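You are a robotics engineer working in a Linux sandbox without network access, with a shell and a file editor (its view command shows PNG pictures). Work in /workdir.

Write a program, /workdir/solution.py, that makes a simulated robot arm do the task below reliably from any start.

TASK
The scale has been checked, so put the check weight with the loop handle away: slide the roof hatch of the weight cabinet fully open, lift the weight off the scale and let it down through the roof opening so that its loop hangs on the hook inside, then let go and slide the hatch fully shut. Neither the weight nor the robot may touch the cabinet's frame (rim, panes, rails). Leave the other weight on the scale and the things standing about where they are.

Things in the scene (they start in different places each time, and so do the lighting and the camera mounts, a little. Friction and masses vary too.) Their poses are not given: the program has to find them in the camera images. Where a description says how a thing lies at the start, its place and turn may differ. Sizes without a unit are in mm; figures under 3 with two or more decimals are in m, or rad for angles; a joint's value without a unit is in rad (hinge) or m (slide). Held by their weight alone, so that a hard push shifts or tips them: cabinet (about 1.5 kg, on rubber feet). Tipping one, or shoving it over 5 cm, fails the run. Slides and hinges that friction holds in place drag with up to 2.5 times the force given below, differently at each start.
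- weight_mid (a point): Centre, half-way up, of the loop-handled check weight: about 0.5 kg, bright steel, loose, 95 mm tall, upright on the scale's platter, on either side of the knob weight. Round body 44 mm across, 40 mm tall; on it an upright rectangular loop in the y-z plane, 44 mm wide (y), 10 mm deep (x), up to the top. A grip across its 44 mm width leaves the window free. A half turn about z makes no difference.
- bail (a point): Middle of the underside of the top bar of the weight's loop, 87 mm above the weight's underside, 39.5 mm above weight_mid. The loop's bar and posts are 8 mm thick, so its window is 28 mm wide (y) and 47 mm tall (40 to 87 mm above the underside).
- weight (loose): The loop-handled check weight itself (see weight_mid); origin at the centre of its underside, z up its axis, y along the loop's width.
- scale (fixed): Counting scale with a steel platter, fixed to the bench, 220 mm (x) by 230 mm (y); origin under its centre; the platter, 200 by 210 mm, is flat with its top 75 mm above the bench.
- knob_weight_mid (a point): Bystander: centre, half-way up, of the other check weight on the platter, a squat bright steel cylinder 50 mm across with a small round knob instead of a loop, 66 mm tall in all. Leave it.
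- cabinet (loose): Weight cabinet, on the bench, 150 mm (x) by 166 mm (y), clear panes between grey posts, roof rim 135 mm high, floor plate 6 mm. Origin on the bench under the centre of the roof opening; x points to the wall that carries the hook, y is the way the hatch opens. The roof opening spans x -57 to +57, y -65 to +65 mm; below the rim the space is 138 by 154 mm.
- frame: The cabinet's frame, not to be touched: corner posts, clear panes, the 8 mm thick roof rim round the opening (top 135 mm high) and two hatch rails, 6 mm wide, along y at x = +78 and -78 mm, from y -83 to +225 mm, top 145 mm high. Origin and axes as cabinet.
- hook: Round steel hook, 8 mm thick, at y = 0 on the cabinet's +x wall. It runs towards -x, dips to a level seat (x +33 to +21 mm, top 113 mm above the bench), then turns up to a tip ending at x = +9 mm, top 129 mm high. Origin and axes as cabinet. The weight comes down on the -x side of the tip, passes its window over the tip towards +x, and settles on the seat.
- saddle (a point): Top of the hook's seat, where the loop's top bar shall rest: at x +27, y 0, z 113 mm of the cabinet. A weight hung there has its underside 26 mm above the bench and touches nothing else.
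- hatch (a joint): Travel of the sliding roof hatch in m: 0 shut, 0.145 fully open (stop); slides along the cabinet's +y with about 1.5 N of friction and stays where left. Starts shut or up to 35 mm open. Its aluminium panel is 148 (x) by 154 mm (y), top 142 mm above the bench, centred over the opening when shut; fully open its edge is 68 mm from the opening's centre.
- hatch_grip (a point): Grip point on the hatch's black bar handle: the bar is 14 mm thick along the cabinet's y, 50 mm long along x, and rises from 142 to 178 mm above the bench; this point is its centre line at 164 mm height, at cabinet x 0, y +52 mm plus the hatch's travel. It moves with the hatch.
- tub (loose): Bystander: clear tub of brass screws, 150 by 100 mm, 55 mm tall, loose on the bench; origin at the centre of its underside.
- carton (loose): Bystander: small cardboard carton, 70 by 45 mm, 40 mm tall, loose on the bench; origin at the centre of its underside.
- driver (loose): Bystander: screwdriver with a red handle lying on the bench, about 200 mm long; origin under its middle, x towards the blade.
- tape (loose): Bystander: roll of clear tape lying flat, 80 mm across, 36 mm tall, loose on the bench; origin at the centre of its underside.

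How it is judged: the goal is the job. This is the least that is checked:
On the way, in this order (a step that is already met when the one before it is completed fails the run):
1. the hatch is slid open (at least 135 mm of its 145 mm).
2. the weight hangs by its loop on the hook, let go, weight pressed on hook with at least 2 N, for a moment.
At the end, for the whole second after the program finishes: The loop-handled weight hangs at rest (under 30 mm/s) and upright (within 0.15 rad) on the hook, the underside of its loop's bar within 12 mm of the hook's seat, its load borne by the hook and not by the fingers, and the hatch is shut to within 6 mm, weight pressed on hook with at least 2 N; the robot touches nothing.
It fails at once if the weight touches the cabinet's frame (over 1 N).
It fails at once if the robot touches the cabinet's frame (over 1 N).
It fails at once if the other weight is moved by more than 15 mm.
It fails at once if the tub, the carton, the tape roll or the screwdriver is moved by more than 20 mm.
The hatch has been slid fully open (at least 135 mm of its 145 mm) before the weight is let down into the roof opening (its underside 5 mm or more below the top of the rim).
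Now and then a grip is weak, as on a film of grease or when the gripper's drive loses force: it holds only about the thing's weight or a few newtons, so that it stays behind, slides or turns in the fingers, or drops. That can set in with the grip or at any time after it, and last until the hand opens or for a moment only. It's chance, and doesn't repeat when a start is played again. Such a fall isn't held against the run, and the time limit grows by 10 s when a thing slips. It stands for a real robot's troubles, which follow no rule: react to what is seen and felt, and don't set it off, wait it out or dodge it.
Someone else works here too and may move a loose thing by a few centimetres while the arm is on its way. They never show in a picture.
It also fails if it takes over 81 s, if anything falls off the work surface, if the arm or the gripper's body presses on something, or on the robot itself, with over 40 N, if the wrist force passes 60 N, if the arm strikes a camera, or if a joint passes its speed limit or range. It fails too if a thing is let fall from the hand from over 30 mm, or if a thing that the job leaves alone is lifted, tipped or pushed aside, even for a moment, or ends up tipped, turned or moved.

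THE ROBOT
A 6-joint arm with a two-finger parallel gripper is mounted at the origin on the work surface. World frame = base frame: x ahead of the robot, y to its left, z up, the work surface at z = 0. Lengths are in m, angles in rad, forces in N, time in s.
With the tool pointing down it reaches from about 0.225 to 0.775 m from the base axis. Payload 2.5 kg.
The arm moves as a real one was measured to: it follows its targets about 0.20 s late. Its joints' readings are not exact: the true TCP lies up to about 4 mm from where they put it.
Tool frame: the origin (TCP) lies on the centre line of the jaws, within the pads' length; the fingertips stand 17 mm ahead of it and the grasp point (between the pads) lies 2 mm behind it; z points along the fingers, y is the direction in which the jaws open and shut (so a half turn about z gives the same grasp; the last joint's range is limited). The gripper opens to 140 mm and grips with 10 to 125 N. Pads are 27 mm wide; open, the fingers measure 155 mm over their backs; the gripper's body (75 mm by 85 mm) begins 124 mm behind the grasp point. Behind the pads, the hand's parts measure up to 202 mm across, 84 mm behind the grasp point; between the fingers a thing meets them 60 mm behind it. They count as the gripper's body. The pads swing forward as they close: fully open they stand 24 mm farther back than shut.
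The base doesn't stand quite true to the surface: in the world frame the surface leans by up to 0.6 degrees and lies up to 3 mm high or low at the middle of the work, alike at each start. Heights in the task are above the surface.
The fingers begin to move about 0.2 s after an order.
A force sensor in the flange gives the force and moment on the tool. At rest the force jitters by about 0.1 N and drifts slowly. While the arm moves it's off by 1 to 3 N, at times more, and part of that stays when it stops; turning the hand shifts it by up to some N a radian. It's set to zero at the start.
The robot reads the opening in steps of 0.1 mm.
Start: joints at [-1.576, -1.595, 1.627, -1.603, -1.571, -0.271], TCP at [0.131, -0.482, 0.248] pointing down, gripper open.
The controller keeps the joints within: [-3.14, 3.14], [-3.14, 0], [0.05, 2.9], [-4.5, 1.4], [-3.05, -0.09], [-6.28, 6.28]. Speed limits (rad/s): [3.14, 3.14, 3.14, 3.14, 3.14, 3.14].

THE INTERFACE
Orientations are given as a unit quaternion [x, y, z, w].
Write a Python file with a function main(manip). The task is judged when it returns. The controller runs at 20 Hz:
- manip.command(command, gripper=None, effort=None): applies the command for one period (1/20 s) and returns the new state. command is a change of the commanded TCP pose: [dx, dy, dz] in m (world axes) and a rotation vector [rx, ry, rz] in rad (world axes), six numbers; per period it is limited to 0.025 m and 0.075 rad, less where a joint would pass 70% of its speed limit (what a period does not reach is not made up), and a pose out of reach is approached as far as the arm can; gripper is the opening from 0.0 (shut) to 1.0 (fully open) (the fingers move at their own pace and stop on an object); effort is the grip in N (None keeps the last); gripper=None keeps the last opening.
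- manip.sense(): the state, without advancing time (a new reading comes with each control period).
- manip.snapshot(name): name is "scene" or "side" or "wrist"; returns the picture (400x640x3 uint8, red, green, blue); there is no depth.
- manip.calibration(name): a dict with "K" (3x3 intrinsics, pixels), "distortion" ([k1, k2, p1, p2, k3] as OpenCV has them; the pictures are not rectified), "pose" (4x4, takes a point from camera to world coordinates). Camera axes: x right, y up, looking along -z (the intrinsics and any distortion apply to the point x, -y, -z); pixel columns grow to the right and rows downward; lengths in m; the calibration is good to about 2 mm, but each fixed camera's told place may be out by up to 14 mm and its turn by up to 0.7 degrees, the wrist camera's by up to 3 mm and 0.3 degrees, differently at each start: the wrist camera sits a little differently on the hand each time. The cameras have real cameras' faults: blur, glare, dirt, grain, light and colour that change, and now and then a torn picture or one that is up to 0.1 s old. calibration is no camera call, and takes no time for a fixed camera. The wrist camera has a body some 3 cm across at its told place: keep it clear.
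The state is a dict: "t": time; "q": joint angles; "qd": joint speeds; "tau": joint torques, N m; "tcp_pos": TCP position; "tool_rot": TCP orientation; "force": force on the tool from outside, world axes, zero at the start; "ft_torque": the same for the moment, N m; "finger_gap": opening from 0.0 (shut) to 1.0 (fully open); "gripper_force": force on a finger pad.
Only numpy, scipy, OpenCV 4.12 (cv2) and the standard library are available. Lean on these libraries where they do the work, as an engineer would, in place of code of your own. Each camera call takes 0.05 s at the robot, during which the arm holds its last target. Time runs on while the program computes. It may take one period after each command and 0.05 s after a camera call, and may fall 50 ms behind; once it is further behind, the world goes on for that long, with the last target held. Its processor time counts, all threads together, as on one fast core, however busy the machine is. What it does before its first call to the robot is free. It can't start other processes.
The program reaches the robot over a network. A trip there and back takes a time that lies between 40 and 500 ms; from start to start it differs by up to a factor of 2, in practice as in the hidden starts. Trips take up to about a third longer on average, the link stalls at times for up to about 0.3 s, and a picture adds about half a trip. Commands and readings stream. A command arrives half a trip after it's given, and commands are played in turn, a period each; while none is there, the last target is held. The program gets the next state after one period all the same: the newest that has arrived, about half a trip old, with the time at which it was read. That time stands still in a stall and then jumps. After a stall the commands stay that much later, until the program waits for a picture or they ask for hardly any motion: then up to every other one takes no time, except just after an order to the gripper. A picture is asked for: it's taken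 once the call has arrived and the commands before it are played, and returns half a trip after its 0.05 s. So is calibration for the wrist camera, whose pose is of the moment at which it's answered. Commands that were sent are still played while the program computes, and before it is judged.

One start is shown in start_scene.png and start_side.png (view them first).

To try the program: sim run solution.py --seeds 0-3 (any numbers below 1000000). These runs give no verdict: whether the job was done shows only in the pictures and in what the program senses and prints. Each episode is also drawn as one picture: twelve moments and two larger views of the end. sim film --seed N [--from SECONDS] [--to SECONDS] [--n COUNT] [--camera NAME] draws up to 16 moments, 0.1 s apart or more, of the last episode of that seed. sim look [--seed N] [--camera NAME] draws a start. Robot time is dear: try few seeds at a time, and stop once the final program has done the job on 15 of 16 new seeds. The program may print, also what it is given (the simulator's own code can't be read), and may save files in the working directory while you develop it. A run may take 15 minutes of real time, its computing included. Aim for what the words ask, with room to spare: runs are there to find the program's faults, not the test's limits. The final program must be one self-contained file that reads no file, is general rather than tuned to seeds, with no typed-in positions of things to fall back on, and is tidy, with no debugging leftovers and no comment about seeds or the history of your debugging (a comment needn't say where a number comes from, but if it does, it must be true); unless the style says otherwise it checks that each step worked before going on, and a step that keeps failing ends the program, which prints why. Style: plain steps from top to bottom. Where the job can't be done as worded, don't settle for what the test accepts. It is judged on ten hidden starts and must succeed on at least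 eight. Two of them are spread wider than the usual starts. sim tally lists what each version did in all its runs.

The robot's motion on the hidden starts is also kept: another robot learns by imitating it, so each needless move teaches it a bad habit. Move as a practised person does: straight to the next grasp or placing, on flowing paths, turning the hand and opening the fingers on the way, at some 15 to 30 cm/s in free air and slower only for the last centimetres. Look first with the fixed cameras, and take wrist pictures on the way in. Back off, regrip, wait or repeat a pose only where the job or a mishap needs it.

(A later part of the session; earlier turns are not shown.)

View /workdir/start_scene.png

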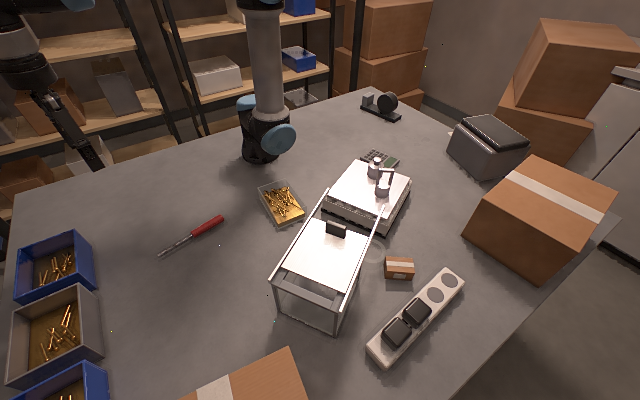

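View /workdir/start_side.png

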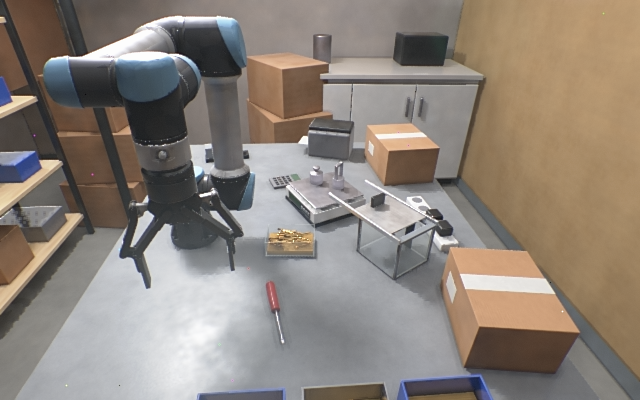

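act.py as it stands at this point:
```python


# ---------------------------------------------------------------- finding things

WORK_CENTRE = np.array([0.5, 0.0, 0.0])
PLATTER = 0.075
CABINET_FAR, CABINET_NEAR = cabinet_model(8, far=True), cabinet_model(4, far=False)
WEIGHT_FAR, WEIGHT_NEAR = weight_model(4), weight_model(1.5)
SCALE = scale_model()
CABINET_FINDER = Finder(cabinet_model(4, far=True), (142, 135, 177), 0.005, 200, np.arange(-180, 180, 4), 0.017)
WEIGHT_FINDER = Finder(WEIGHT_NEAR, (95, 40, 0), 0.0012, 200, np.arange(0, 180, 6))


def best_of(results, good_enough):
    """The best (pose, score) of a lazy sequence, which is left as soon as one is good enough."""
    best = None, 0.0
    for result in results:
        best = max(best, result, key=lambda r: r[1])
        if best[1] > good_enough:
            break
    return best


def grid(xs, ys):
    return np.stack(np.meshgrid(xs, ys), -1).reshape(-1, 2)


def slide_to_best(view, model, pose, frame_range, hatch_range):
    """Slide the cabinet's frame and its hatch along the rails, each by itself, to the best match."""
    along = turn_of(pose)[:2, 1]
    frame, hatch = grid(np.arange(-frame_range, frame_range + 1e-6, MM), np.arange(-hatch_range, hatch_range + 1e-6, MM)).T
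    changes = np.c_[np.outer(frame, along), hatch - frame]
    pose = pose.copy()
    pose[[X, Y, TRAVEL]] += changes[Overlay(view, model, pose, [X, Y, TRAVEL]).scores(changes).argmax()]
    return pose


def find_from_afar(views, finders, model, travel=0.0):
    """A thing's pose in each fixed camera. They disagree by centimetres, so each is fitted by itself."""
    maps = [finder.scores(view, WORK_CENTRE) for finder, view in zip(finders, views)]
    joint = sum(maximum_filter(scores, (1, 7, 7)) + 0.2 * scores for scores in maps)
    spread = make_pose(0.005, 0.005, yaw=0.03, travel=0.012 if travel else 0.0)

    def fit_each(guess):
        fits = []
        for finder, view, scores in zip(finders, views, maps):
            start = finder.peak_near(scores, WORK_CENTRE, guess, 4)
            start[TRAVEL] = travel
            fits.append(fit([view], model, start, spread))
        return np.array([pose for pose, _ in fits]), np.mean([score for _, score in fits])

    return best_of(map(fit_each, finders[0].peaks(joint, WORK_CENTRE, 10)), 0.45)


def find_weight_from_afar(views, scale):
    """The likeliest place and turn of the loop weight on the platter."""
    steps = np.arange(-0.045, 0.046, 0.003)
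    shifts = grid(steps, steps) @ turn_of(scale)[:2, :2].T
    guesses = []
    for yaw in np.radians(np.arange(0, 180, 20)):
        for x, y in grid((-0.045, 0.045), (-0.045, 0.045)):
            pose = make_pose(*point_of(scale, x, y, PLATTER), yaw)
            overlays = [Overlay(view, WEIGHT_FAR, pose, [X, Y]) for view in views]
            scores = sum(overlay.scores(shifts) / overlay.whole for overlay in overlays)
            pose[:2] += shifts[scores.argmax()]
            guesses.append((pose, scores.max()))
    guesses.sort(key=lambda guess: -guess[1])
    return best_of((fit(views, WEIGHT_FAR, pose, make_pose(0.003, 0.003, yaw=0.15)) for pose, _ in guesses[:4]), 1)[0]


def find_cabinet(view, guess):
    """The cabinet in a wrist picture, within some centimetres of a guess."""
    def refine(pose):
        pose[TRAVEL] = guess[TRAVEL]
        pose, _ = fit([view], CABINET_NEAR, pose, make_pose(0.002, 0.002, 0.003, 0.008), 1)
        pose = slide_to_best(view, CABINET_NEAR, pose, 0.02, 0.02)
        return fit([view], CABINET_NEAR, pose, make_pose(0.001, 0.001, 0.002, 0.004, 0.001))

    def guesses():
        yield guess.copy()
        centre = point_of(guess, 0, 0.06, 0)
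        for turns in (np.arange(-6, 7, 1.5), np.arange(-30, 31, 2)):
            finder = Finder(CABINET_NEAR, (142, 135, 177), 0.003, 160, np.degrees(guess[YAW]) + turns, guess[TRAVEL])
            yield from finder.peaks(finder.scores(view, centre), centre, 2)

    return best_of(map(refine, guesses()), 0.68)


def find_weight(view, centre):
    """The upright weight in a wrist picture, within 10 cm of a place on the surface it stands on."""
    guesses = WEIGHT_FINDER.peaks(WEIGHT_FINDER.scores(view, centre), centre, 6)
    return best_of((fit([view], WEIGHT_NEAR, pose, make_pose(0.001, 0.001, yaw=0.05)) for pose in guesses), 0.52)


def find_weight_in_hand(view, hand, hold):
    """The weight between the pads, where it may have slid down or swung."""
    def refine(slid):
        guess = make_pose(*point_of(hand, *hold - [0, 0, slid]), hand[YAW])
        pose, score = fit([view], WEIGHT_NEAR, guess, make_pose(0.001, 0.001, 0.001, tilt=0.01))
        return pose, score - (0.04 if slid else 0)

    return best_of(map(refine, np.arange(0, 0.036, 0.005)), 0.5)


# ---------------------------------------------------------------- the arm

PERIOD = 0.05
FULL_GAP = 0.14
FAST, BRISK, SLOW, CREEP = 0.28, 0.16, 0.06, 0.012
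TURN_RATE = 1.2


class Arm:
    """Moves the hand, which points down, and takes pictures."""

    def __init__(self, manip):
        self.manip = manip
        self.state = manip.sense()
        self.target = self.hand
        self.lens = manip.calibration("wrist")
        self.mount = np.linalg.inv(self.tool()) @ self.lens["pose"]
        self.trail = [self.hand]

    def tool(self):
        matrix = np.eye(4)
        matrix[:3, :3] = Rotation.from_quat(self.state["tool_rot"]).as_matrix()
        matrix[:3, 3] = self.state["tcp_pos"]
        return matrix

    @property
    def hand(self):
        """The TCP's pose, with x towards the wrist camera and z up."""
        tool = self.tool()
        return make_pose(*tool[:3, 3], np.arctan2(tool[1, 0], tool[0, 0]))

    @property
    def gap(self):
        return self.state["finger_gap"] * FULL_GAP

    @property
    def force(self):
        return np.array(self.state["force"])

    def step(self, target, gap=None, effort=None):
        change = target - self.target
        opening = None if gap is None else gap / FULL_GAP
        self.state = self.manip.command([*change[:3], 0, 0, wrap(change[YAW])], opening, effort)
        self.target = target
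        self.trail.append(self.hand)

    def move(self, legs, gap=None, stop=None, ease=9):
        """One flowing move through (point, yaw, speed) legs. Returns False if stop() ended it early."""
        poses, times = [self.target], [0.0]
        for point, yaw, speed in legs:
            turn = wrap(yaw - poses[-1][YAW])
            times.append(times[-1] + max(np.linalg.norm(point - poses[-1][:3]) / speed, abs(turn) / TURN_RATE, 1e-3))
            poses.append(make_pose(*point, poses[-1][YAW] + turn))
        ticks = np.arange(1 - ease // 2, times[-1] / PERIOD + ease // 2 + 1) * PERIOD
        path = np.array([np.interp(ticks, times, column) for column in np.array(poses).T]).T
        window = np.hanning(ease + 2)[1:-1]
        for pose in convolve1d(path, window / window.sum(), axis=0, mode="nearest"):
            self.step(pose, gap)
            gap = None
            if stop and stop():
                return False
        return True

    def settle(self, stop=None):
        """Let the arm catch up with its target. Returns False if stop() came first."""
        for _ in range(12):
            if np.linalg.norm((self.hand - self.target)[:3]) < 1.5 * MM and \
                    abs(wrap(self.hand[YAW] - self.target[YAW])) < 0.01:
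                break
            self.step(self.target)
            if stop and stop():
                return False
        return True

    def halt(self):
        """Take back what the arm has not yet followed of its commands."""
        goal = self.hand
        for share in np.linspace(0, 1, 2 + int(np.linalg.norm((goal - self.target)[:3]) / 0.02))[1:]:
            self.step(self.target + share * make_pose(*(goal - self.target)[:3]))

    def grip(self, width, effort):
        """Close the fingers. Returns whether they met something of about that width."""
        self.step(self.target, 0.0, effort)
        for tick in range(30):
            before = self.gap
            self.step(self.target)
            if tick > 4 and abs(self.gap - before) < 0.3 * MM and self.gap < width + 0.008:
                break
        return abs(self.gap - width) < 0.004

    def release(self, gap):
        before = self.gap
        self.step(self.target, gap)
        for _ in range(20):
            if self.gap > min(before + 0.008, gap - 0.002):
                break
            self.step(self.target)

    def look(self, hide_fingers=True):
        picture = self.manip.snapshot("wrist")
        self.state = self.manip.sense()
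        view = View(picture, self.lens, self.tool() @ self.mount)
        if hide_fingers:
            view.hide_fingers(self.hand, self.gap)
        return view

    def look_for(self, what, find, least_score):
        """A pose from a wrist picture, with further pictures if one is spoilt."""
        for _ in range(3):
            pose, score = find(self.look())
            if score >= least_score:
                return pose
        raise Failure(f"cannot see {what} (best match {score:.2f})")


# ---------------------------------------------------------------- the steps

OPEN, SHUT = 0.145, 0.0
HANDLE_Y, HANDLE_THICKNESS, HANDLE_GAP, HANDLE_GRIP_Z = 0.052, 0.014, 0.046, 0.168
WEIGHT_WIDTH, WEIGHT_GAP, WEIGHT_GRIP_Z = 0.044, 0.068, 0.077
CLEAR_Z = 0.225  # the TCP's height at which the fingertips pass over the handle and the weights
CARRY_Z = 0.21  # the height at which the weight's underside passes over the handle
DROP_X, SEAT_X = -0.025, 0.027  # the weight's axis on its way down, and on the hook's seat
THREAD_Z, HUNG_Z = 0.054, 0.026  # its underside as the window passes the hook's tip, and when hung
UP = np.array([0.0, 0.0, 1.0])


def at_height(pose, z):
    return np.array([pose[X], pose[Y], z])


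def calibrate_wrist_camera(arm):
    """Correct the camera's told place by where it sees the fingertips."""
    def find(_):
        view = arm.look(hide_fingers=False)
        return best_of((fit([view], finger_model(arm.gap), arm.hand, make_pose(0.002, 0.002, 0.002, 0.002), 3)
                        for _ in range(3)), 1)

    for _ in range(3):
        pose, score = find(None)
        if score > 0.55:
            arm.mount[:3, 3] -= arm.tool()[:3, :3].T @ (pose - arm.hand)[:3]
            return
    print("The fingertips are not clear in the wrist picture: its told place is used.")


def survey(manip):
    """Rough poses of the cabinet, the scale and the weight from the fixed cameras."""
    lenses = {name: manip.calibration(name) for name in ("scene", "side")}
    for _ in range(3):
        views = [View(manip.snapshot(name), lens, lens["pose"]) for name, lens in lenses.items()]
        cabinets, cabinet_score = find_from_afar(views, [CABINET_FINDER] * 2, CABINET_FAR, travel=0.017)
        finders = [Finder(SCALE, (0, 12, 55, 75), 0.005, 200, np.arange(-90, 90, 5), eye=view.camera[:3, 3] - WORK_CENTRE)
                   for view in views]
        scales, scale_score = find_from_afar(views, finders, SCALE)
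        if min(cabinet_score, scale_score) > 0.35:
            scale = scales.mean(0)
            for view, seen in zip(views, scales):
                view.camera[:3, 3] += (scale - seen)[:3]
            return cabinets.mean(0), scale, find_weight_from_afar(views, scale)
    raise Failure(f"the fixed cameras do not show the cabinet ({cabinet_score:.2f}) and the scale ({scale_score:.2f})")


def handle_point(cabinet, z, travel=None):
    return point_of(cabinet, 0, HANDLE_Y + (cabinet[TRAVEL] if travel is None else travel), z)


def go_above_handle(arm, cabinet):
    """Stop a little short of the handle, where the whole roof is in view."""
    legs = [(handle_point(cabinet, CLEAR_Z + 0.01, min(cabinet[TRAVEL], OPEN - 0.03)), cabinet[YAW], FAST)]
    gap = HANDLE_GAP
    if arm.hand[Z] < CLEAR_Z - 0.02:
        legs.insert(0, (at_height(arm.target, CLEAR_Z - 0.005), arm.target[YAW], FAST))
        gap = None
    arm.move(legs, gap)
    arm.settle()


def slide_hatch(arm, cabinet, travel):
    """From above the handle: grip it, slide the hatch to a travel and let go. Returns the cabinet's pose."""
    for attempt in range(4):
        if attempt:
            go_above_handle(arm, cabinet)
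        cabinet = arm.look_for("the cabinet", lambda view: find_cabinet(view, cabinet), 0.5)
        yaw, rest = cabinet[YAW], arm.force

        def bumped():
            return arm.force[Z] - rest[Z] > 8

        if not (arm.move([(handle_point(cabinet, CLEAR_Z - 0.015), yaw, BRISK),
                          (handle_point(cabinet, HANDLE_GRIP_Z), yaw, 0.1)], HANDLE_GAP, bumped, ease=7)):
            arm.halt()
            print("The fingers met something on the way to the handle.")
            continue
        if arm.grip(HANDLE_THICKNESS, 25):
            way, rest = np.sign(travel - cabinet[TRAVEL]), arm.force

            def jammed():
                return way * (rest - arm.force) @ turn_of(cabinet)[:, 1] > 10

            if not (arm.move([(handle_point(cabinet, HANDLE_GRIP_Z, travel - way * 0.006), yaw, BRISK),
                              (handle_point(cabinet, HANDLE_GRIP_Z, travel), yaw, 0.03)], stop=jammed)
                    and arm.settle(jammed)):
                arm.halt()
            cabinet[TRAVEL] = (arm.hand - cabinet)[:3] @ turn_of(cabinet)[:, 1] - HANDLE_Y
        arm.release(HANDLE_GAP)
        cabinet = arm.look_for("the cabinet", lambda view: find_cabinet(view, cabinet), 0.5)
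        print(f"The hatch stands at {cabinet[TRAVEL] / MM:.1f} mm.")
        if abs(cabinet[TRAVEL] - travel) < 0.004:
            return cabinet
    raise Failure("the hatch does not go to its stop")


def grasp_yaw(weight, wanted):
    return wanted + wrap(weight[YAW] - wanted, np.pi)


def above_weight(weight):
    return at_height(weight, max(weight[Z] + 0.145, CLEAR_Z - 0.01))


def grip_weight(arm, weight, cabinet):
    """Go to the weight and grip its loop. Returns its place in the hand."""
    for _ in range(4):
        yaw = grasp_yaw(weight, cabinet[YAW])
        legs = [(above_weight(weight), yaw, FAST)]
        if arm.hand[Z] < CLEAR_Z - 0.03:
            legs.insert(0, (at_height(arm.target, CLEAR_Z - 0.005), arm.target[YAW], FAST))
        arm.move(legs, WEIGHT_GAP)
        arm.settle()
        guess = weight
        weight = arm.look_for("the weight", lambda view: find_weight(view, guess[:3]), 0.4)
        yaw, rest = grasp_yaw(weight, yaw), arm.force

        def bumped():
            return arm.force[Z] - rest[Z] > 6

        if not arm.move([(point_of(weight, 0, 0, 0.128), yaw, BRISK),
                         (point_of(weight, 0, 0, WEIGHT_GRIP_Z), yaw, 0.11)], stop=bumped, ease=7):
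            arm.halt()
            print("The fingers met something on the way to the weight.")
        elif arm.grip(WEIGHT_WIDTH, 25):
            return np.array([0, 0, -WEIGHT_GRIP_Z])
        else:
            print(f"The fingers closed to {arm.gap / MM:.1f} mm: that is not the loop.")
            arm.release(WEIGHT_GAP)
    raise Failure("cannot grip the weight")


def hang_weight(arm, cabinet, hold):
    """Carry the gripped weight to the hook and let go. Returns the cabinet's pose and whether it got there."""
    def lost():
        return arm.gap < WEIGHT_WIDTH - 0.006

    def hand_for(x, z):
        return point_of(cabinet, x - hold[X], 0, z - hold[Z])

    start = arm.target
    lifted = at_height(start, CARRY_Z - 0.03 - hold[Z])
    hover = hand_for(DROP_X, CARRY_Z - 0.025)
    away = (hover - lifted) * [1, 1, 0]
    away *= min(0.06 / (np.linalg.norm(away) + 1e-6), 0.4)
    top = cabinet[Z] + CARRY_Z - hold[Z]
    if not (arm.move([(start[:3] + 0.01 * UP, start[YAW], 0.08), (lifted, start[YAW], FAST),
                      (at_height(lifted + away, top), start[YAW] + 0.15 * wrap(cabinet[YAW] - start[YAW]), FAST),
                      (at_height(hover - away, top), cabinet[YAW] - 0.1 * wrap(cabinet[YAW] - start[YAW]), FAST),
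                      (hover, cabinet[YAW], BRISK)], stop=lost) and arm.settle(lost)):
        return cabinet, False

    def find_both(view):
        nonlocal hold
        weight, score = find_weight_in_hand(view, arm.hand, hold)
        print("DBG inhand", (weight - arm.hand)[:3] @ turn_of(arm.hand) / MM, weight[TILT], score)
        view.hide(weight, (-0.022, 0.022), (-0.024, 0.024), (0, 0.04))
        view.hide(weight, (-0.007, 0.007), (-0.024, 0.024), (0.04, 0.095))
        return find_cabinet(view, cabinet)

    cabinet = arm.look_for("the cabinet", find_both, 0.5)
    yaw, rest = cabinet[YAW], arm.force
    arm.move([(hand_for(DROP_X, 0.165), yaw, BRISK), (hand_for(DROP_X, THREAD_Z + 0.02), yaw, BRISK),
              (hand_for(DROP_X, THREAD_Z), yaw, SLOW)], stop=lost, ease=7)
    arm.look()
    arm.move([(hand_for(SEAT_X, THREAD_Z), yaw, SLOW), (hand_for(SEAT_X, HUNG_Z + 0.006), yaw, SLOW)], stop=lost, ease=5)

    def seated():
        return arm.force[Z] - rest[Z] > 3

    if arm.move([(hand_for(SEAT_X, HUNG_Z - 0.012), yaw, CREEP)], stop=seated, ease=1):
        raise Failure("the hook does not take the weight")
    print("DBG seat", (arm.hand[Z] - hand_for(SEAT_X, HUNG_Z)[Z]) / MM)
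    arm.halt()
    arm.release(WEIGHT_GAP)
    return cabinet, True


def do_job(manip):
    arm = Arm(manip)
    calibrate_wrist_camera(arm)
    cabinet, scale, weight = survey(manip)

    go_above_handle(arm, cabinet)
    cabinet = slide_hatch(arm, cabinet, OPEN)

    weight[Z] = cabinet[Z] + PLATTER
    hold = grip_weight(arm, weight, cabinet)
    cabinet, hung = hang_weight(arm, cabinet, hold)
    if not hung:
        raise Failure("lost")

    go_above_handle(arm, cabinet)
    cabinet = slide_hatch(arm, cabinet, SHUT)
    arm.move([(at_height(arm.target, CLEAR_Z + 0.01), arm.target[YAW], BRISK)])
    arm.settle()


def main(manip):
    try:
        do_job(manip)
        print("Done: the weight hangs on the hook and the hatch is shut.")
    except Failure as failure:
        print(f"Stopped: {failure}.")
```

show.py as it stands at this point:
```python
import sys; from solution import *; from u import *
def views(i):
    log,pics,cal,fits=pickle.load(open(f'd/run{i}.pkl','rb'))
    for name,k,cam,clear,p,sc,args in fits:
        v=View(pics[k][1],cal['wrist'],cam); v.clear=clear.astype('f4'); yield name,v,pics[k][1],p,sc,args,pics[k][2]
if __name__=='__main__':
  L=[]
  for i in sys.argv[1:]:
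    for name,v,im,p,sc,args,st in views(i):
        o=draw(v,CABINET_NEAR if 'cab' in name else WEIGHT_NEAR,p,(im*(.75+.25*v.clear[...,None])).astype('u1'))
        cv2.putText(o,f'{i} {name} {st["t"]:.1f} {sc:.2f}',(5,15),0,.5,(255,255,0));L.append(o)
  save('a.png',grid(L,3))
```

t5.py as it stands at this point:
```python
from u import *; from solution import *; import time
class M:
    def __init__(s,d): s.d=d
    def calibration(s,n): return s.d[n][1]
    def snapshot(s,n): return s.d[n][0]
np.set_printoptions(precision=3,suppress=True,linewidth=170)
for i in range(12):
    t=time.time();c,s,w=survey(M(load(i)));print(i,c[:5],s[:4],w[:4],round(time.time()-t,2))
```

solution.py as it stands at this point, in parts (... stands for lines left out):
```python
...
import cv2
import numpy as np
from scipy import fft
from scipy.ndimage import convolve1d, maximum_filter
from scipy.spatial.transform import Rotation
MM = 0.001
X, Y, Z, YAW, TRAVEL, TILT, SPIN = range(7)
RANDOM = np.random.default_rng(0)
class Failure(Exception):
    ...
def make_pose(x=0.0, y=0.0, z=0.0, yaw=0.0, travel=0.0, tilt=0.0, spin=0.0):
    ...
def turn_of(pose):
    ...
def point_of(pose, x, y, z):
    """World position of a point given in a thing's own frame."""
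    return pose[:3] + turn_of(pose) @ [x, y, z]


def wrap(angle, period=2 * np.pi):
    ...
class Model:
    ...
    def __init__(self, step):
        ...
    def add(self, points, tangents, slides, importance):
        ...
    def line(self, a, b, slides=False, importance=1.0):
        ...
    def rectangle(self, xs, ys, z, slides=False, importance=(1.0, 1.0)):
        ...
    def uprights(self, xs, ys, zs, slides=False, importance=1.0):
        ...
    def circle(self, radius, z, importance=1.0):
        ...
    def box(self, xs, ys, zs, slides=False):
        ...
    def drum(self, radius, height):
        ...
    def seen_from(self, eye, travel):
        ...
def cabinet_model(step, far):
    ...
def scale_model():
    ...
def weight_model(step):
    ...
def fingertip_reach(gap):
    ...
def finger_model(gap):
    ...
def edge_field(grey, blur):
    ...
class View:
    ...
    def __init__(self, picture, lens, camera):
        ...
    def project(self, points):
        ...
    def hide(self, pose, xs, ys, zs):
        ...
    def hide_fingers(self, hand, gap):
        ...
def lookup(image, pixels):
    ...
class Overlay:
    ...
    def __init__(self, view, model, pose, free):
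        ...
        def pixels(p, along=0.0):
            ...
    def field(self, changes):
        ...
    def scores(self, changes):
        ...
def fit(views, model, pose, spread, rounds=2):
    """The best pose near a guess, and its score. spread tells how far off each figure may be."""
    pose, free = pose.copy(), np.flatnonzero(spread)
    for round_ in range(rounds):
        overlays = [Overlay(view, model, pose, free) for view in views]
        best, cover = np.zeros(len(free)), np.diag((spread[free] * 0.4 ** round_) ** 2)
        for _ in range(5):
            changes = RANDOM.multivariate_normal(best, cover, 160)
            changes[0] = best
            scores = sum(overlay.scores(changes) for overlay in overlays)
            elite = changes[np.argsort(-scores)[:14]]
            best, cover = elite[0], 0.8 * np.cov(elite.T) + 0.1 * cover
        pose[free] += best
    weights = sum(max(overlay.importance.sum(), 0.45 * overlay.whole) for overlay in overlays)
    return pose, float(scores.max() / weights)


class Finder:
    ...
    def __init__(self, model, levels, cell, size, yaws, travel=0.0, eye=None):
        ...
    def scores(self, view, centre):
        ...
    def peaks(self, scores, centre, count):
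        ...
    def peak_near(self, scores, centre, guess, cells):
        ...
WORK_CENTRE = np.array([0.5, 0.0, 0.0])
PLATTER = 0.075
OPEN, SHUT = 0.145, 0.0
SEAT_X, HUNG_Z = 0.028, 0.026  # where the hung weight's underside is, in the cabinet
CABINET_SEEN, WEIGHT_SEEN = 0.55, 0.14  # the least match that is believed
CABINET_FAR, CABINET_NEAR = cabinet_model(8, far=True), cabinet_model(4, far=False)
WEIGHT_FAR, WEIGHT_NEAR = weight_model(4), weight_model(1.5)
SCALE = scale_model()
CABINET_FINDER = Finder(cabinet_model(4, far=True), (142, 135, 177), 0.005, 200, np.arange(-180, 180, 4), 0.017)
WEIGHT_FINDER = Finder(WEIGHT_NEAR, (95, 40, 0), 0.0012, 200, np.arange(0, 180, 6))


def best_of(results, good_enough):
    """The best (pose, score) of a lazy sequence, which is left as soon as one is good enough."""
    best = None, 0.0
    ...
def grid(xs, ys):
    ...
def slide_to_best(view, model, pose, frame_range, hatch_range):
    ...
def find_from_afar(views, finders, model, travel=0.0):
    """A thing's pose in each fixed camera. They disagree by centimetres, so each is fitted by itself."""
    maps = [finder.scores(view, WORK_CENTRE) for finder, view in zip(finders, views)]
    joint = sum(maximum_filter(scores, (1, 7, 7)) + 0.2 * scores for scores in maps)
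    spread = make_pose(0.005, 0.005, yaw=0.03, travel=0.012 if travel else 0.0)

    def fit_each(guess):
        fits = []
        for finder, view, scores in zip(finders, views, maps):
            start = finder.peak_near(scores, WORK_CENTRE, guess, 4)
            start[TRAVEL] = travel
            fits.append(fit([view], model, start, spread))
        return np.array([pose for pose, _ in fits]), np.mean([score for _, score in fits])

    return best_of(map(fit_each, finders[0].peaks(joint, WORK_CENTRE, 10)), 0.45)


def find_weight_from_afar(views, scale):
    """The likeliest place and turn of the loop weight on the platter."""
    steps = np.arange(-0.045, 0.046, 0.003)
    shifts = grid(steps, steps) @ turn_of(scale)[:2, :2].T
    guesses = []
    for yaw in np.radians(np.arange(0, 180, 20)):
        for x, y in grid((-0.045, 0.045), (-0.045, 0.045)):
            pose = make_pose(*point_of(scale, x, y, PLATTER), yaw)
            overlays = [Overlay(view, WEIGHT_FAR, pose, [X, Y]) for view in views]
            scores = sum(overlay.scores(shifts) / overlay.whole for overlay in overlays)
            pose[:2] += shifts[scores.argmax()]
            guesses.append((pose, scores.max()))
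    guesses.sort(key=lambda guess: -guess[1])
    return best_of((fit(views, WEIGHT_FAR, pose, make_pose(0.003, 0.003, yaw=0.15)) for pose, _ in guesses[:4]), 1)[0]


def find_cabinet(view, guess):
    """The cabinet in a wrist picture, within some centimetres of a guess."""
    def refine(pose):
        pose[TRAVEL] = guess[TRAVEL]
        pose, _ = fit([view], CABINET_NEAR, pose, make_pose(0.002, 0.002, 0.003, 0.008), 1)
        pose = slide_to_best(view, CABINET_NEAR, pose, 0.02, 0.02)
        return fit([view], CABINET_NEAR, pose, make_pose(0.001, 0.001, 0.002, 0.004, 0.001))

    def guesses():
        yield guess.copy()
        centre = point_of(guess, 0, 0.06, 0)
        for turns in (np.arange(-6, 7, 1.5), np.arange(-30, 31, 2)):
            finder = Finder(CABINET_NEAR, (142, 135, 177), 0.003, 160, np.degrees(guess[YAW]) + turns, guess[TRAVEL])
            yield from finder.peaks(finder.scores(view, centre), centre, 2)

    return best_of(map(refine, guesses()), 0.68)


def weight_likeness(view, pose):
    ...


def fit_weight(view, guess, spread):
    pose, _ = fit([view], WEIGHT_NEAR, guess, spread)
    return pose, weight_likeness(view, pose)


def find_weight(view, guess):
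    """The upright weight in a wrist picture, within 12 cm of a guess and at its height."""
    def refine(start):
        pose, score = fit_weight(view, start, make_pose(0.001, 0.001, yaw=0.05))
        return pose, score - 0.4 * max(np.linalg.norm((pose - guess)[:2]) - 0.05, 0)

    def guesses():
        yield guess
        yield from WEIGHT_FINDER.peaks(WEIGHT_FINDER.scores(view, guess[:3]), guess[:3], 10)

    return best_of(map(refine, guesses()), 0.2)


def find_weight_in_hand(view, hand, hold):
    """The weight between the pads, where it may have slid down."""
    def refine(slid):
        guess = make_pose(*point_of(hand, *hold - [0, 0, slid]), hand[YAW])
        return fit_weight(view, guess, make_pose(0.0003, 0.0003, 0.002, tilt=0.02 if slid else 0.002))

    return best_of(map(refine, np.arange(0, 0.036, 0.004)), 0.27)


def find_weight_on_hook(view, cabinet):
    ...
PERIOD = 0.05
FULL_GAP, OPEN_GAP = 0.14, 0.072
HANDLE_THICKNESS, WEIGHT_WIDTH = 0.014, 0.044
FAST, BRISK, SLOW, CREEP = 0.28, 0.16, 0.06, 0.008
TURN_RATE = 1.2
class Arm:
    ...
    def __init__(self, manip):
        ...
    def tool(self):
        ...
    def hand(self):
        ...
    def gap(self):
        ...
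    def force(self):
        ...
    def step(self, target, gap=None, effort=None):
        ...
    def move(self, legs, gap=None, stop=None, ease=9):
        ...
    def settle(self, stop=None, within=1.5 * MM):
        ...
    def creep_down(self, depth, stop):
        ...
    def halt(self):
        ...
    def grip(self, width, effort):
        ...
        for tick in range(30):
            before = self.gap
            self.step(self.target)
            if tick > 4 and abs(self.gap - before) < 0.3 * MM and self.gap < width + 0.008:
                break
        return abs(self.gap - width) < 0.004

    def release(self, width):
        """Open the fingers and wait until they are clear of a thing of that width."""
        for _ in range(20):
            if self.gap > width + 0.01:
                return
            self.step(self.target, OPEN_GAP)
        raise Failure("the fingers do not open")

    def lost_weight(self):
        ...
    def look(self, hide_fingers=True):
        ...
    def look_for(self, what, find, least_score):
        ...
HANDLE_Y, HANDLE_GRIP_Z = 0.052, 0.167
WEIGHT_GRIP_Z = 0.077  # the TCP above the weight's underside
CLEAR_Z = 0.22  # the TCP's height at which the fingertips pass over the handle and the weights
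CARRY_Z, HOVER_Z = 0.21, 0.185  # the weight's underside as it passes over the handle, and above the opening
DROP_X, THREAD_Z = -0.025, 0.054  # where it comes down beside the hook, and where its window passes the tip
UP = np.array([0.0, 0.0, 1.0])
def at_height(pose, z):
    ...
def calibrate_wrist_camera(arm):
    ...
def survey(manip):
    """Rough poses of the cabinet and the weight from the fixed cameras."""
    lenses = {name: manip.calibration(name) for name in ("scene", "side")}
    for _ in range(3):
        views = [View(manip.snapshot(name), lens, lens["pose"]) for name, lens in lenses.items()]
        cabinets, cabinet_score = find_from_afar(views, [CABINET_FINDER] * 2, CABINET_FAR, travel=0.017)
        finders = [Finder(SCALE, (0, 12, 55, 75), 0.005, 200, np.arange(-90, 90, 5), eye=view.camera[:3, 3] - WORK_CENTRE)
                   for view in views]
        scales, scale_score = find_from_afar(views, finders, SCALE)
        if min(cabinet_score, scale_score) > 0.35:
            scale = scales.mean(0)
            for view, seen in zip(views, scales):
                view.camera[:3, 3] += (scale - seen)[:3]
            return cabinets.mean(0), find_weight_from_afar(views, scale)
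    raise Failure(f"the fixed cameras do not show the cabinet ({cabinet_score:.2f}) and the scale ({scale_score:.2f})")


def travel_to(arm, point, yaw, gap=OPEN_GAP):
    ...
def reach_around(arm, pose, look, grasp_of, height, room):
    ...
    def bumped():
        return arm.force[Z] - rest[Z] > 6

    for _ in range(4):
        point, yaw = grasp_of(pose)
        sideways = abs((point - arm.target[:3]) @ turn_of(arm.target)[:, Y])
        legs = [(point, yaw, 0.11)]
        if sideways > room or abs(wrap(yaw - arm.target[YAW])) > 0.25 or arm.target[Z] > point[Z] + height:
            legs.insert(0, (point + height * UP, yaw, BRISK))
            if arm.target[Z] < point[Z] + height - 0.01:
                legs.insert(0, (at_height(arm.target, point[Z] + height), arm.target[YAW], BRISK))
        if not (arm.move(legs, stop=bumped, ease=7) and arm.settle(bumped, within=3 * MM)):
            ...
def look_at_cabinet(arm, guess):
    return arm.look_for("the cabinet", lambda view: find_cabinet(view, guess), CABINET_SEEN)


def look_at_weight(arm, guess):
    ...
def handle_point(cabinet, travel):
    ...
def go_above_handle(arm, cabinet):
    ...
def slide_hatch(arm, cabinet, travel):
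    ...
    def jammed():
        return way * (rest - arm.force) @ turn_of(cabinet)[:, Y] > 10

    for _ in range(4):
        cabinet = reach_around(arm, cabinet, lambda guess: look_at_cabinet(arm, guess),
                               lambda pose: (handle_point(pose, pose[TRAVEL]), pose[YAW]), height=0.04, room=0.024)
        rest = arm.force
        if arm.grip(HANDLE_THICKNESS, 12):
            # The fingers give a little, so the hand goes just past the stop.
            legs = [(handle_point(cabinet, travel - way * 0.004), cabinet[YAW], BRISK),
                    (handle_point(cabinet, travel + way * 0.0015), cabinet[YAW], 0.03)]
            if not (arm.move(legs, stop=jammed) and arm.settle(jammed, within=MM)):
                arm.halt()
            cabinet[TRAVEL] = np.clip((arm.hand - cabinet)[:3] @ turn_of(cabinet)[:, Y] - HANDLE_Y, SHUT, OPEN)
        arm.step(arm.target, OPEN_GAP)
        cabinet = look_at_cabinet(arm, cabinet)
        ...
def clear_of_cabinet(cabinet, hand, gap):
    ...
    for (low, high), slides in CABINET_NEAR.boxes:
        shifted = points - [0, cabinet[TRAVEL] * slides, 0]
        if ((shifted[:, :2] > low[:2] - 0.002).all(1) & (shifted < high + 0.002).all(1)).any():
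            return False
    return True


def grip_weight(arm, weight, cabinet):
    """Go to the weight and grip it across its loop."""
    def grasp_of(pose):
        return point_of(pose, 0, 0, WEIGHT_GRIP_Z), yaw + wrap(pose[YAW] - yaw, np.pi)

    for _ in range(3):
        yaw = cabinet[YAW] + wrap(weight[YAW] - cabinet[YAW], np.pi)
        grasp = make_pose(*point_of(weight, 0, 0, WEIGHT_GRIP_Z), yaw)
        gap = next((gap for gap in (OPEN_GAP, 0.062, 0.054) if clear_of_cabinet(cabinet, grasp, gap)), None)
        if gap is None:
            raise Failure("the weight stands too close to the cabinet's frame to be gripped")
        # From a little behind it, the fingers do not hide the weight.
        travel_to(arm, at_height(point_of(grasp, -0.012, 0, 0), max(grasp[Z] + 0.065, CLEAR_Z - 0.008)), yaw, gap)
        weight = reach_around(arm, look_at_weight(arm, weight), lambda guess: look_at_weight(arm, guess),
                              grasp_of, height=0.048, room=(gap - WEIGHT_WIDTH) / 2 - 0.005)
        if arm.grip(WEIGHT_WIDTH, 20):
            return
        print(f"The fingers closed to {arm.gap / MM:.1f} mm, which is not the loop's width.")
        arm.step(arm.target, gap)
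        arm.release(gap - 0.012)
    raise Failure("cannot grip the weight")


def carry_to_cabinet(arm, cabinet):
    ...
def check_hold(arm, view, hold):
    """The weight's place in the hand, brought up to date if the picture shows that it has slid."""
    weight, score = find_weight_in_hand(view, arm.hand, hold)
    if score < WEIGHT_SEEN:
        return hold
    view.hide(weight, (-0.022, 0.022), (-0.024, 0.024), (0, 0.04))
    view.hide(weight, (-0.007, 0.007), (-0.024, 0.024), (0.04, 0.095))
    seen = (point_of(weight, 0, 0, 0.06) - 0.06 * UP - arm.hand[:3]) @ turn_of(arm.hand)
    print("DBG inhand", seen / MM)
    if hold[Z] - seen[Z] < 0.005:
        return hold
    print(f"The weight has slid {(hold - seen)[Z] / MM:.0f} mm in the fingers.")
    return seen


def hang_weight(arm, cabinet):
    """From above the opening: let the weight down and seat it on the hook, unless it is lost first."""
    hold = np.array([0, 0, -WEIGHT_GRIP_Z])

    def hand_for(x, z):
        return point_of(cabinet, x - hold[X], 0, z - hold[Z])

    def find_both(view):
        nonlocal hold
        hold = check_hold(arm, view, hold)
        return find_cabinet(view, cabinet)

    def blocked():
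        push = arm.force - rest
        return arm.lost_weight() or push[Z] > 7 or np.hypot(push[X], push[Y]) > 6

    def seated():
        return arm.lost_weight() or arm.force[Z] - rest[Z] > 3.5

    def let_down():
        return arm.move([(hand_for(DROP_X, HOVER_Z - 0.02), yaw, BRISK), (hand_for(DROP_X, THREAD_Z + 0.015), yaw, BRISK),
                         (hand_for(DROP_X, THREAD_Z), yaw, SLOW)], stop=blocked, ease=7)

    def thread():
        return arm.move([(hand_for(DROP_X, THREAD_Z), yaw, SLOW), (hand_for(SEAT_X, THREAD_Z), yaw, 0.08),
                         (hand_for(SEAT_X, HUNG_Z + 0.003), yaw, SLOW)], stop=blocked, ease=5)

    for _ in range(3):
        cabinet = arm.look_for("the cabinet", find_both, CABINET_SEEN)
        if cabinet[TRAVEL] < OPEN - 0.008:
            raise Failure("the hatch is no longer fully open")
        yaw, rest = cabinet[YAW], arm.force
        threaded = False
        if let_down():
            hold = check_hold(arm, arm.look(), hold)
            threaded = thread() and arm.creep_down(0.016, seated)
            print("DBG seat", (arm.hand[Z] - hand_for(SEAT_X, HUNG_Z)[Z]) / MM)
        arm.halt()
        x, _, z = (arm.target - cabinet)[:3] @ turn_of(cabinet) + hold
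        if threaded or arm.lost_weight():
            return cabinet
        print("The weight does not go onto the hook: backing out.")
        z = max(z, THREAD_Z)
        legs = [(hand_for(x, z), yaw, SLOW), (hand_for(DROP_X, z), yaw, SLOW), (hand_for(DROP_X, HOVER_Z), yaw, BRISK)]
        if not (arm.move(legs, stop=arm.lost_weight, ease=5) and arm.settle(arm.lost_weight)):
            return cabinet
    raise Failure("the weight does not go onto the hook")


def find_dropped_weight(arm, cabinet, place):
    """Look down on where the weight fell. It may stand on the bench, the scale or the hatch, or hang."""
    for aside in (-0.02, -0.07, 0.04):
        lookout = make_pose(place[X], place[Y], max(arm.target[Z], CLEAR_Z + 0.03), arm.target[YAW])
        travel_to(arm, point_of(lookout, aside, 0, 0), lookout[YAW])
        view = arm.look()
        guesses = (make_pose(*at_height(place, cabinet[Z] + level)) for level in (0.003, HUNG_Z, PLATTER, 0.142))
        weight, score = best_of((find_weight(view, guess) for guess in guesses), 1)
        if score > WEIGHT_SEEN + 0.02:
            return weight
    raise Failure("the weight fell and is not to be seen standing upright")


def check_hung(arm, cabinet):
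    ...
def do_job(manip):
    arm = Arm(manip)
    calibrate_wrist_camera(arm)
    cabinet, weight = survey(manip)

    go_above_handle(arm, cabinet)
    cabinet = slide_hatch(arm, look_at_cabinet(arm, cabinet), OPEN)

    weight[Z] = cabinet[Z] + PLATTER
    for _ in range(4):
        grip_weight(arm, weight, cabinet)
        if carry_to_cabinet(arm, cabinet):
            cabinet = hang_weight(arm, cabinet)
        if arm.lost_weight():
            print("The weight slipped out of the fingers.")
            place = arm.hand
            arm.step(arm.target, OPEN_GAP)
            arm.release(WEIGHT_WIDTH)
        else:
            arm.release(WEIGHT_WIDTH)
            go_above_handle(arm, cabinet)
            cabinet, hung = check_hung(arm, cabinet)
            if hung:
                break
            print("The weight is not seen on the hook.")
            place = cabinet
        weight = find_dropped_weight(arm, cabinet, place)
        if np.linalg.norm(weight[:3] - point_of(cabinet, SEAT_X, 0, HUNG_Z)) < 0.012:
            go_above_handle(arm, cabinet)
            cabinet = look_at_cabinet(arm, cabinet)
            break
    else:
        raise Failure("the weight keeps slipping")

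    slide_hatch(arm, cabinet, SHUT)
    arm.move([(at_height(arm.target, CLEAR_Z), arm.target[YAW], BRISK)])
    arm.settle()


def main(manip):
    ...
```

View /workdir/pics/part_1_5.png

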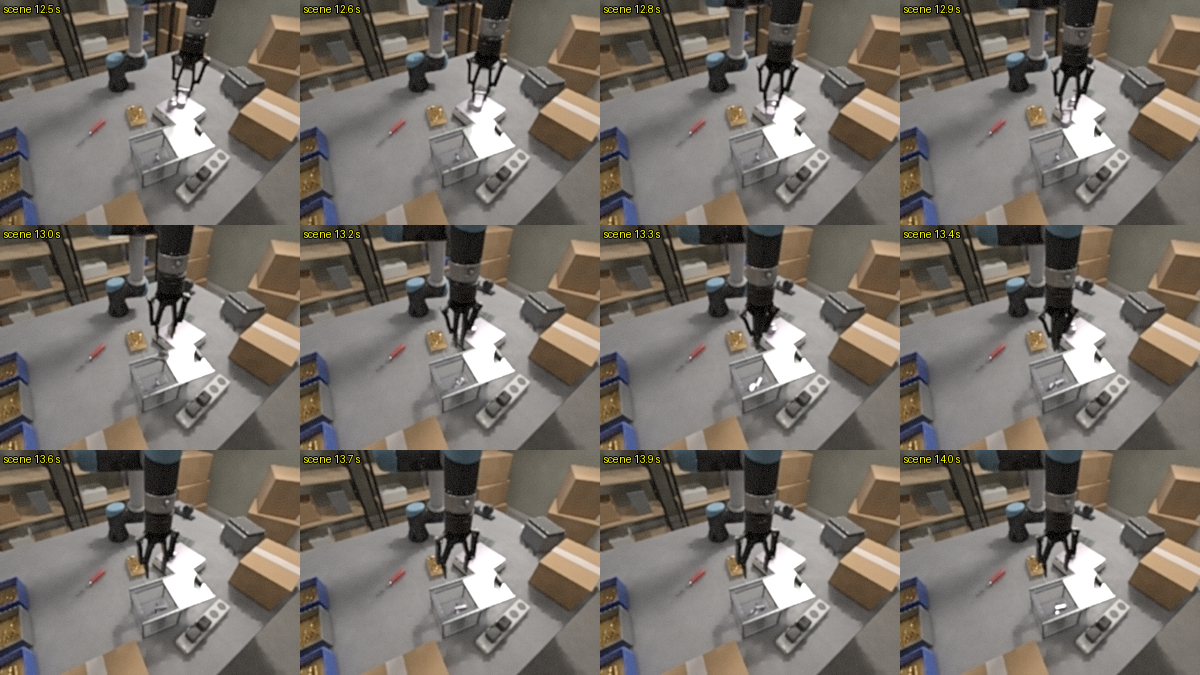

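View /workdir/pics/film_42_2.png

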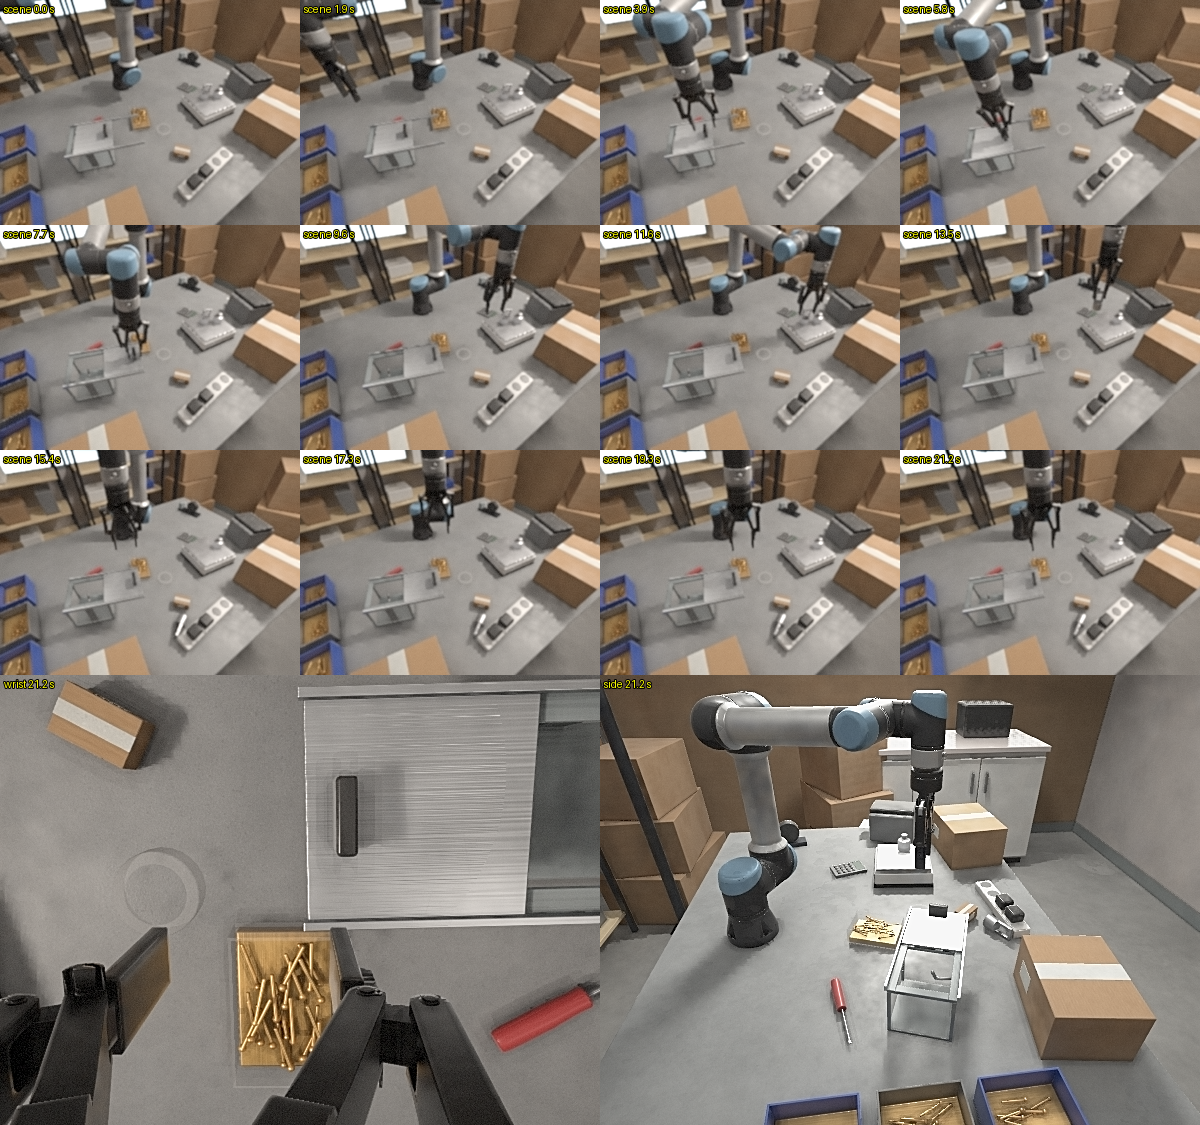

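```bash
cd /workdir; python3 - <<'E'
s=open('solution.py').read()
def rep(a,b):
    global s
    assert a in s,a
    s=s.replace(a,b)
rep('''< 0.08:
            return pose''','''< 0.08:
            return seen''')
rep("within=3 * MM","within=2 * MM")
rep('''            legs = [(handle_point(cabinet, travel - way * 0.004), cabinet[YAW], BRISK),
                    (handle_point(cabinet, travel + way * 0.0015), cabinet[YAW], 0.03)]
''','''            along = turn_of(cabinet)[:, Y]
            end = arm.target[:3] + along * ((handle_point(cabinet, travel) - arm.target[:3]) @ along)
            legs = [(end - way * 0.004 * along, arm.target[YAW], BRISK), (end + way * 0.0015 * along, arm.target[YAW], 0.03)]
''')
rep("@ turn_of(cabinet)[:, Y] - HANDLE_Y","@ along - HANDLE_Y")
rep("return fit_weight(view, guess, make_pose(0.0003, 0.0003, 0.002, tilt=0.02 if slid else 0.002))",
    "return fit_weight(view, guess, make_pose(z=0.002, yaw=0.003, tilt=0.02 if slid else 0.0))")
rep('''it across its loop."""''','''it across its loop. Returns its place in the hand."""''')
rep('''20):
            return
        print(f"The fingers closed''','''20):
            return (weight - arm.hand)[:3] @ turn_of(arm.hand) * [1, 0, 1]
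        print(f"The fingers closed''')
rep('''        arm.step(arm.target, gap)
        arm.release(gap - 0.012)''','''        arm.release(gap - 0.012, gap)''')
rep("def release(self, width):","def release(self, width, gap=OPEN_GAP):")
rep('''        for _ in range(20):
            if self.gap > width + 0.01:
                return
            self.step(self.target, OPEN_GAP)
''','''        for _ in range(30):
            self.step(self.target, gap)
            if self.gap > width + 0.01:
                return
''')
rep('''            arm.step(arm.target, OPEN_GAP)
            arm.release(WEIGHT_WIDTH)''','''            arm.release(WEIGHT_WIDTH)''')
rep("def hang_weight(arm, cabinet):","def hang_weight(arm, cabinet, hold):")
rep('''    hold = np.array([0, 0, -WEIGHT_GRIP_Z])

''','')
rep("        grip_weight(arm, weight, cabinet)","        hold = grip_weight(arm, weight, cabinet)")
rep("hang_weight(arm, cabinet)\n","hang_weight(arm, cabinet, hold)\n")
rep('''        cabinet = arm.look_for("the cabinet", find_both, CABINET_SEEN)
''','''        for _ in range(3):  # a cabinet that seems to have moved gets a second look
            before, cabinet = cabinet, arm.look_for("the cabinet", find_both, CABINET_SEEN)
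            if np.linalg.norm((cabinet - before)[:3]) < 0.006:
                break
''')
rep("WEIGHT_SEEN + 0.02","WEIGHT_SEEN + 0.04")
rep("0.005, 200","0.005, 240")
rep('''    return best_of(map(fit_each, finders[0].peaks(joint, WORK_CENTRE, 10)), 0.45)''',
'''    guesses = [guess for guess in finders[0].peaks(joint, WORK_CENTRE, 20) if 0.2 < np.hypot(*guess[:2]) < 0.85]
    return best_of(map(fit_each, guesses[:12]), 0.45)''')
open('solution.py','w').write(s)
E
sed -i 's/c,s,w=survey/c,w=survey/; s/,s\[:4\],w/,w/' t5.py; python3 t5.py
cat > t8.py <<'E'
from show import *
np.set_printoptions(precision=1,suppress=True,linewidth=170)
for i in sys.argv[1:]:
    F=list(views(i)); log=pickle.load(open(f'd/run{i}.pkl','rb'))[0]
    W=[f for f in F if f[0]=='find_weight'][-1]; g=[s for c,_,s in log if s['t']>W[6]['t'] and s['gripper_force']>5][0];h=hand(g)
    hold=(W[3]-h)[:3]@turn_of(h)*[1,0,1]; out=[]
    for name,v,im,p,sc,args,st in F:
        if name=='find_weight_in_hand':
            H=args[0];q,s=find_weight_in_hand(v,H,hold);out.append(((q-H)[:3]@turn_of(H)*1e3,round(s,2)))
    # clearances: pads and weight against the cabinet's solids
    C=[f for f in F if f[0]=='find_cabinet'];k=[j for j,f in enumerate(C) if f[3][4]>.14][0];cab=C[k][3];t0=C[k][6]['t'];t1=[f for f in F if 'hook' in f[0]][0][6]['t']
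    best={}
    for c,_,s in log:
        if not t0+.5<s['t']<t1: continue
        H=hand(s);gp=s['finger_gap']*.14;tip=-fingertip_reach(gp)
        parts={'pad':[(x,sg*y,z) for x in(-.0135,0,.0135) for sg in(1,-1) for y in(gp/2,gp/2+.0075) for z in np.linspace(tip,tip+.06,13)]}
        if s['gripper_force']>5: parts['wt']=[(.022*np.cos(a),.022*np.sin(a),z) for a in np.arange(0,6.28,.4) for z in np.arange(-.077,-.036,.005)]
        for n,P in parts.items():
            P=(np.array(P)@turn_of(H).T+H[:3]-cab[:3])@turn_of(cab)
            for j,((lo,hi),sl) in enumerate(CABINET_NEAR.boxes):
                Q=P-[0,cab[4]*sl,0];d=np.linalg.norm(np.maximum(0,np.maximum(lo-Q,Q-hi)),axis=1).min()
                key=n+('-frame' if j<6 else '-hatch' if j==6 else '-handle');best[key]=min(best.get(key,99),round(float(d*1e3)))
    print(i,hold*1e3,out,best)
E
python3 t8.py 0 4 7 8 9 10 11 12 13
```

```text
0 [ 0.571 -0.298  0.     0.222  0.019] [ 0.504  0.273  0.075 -0.046] 1.69
1 [ 0.611 -0.209  0.    -0.31   0.011] [0.588 0.146 0.075 2.417] 1.62
2 [ 0.459 -0.344  0.    -0.337  0.023] [0.489 0.32  0.075 2.79 ] 1.76
3 [ 0.613 -0.184  0.     0.229  0.021] [0.498 0.204 0.075 0.976] 1.74
4 [ 0.549 -0.249  0.     0.389  0.033] [ 0.392  0.187  0.075 -0.049] 1.89
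5 [ 0.638 -0.131  0.    -0.207  0.017] [0.523 0.178 0.075 1.976] 1.79
6 [ 0.589 -0.231  0.    -0.228  0.009] [0.569 0.219 0.075 0.427] 1.69
7 [ 0.577 -0.343  0.     0.169  0.02 ] [0.559 0.376 0.075 1.483] 1.08
8 [ 0.507 -0.173  0.    -0.177  0.022] [0.503 0.347 0.075 1.537] 1.55
9 [ 0.611 -0.237  0.    -0.38   0.023] [0.499 0.273 0.075 2.172] 1.15
10 [ 0.578 -0.287  0.    -0.524  0.026] [0.507 0.1   0.075 1.264] 1.43
11 [ 0.429 -0.326  0.    -0.062  0.019] [0.549 0.237 0.075 0.888] 1.83
0 [  0.1   0.  -77.1] [(array([  0.1,  -0. , -76.9]), 0.29), (array([  0.1,  -0. , -75. ]), 0.25)] {'pad-frame': 17, 'pad-hatch': 24, 'pad-handle': 18, 'wt-frame': 8, 'wt-hatch': 47, 'wt-handle': 33}
4 [ -0.4   0.  -77.1] [(array([ -0.4,  -0. , -77.5]), 0.43), (array([ -0.4,  -0. , -76.9]), 0.37)] {'pad-frame': 16, 'pad-hatch': 24, 'pad-handle': 19, 'wt-frame': 8, 'wt-hatch': 47, 'wt-handle': 33}
7 [  0.6  -0.  -77.1] [(array([  0.6,  -0. , -86.7]), 0.37), (array([  0.6,   0. , -82.9]), 0.3)] {'pad-frame': 17, 'pad-hatch': 22, 'pad-handle': 18, 'wt-frame': 8, 'wt-hatch': 47, 'wt-handle': 33}
8 [  0.1  -0.  -77.2] [(array([  0.1,  -0. , -76.3]), 0.41), (array([  0.1,  -0. , -76.8]), 0.27)] {'pad-frame': 15, 'pad-hatch': 21, 'pad-handle': 17, 'wt-frame': 10, 'wt-hatch': 47, 'wt-handle': 33}
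9 [ -0.3  -0.  -77.2] [(array([ -0.3,   0. , -77.7]), 0.47), (array([ -0.3,   0. , -77.8]), 0.41)] {'pad-frame': 16, 'pad-hatch': 22, 'pad-handle': 18, 'wt-frame': 10, 'wt-hatch': 48, 'wt-handle': 78}
10 [ -0.1  -0.  -77.1] [(array([ -0.1,  -0. , -75.8]), 0.45), (array([ -0.1,   0. , -75.8]), 0.28)] {'pad-frame': 16, 'pad-hatch': 23, 'pad-handle': 18, 'wt-frame': 9, 'wt-hatch': 47, 'wt-handle': 96}
11 [ -0.6  -0.  -77.2] [(array([ -0.6,  -0. , -77.9]), 0.46), (array([ -0.6,   0. , -77.9]), 0.43)] {'pad-frame': 16, 'pad-hatch': 18, 'pad-handle': 17, 'wt-frame': 9, 'wt-hatch': 47, 'wt-handle': 33}
12 [ -0.7  -0.  -77.2] [(array([ -0.7,  -0. , -76.7]), 0.28), (array([ -0.7,   0. , -77. ]), 0.22)] {'pad-frame': 16, 'pad-hatch': 22, 'pad-handle': 19, 'wt-frame': 9, 'wt-hatch': 46, 'wt-handle': 70}
13 [ -0.1  -0.  -77.1] [(array([ -0.1,  -0. , -76.5]), 0.39), (array([ -0.1,   0. , -76.1]), 0.29)] {'pad-frame': 16, 'pad-hatch': 25, 'pad-handle': 17, 'wt-frame': 10, 'wt-hatch': 47, 'wt-handle': 33}
```

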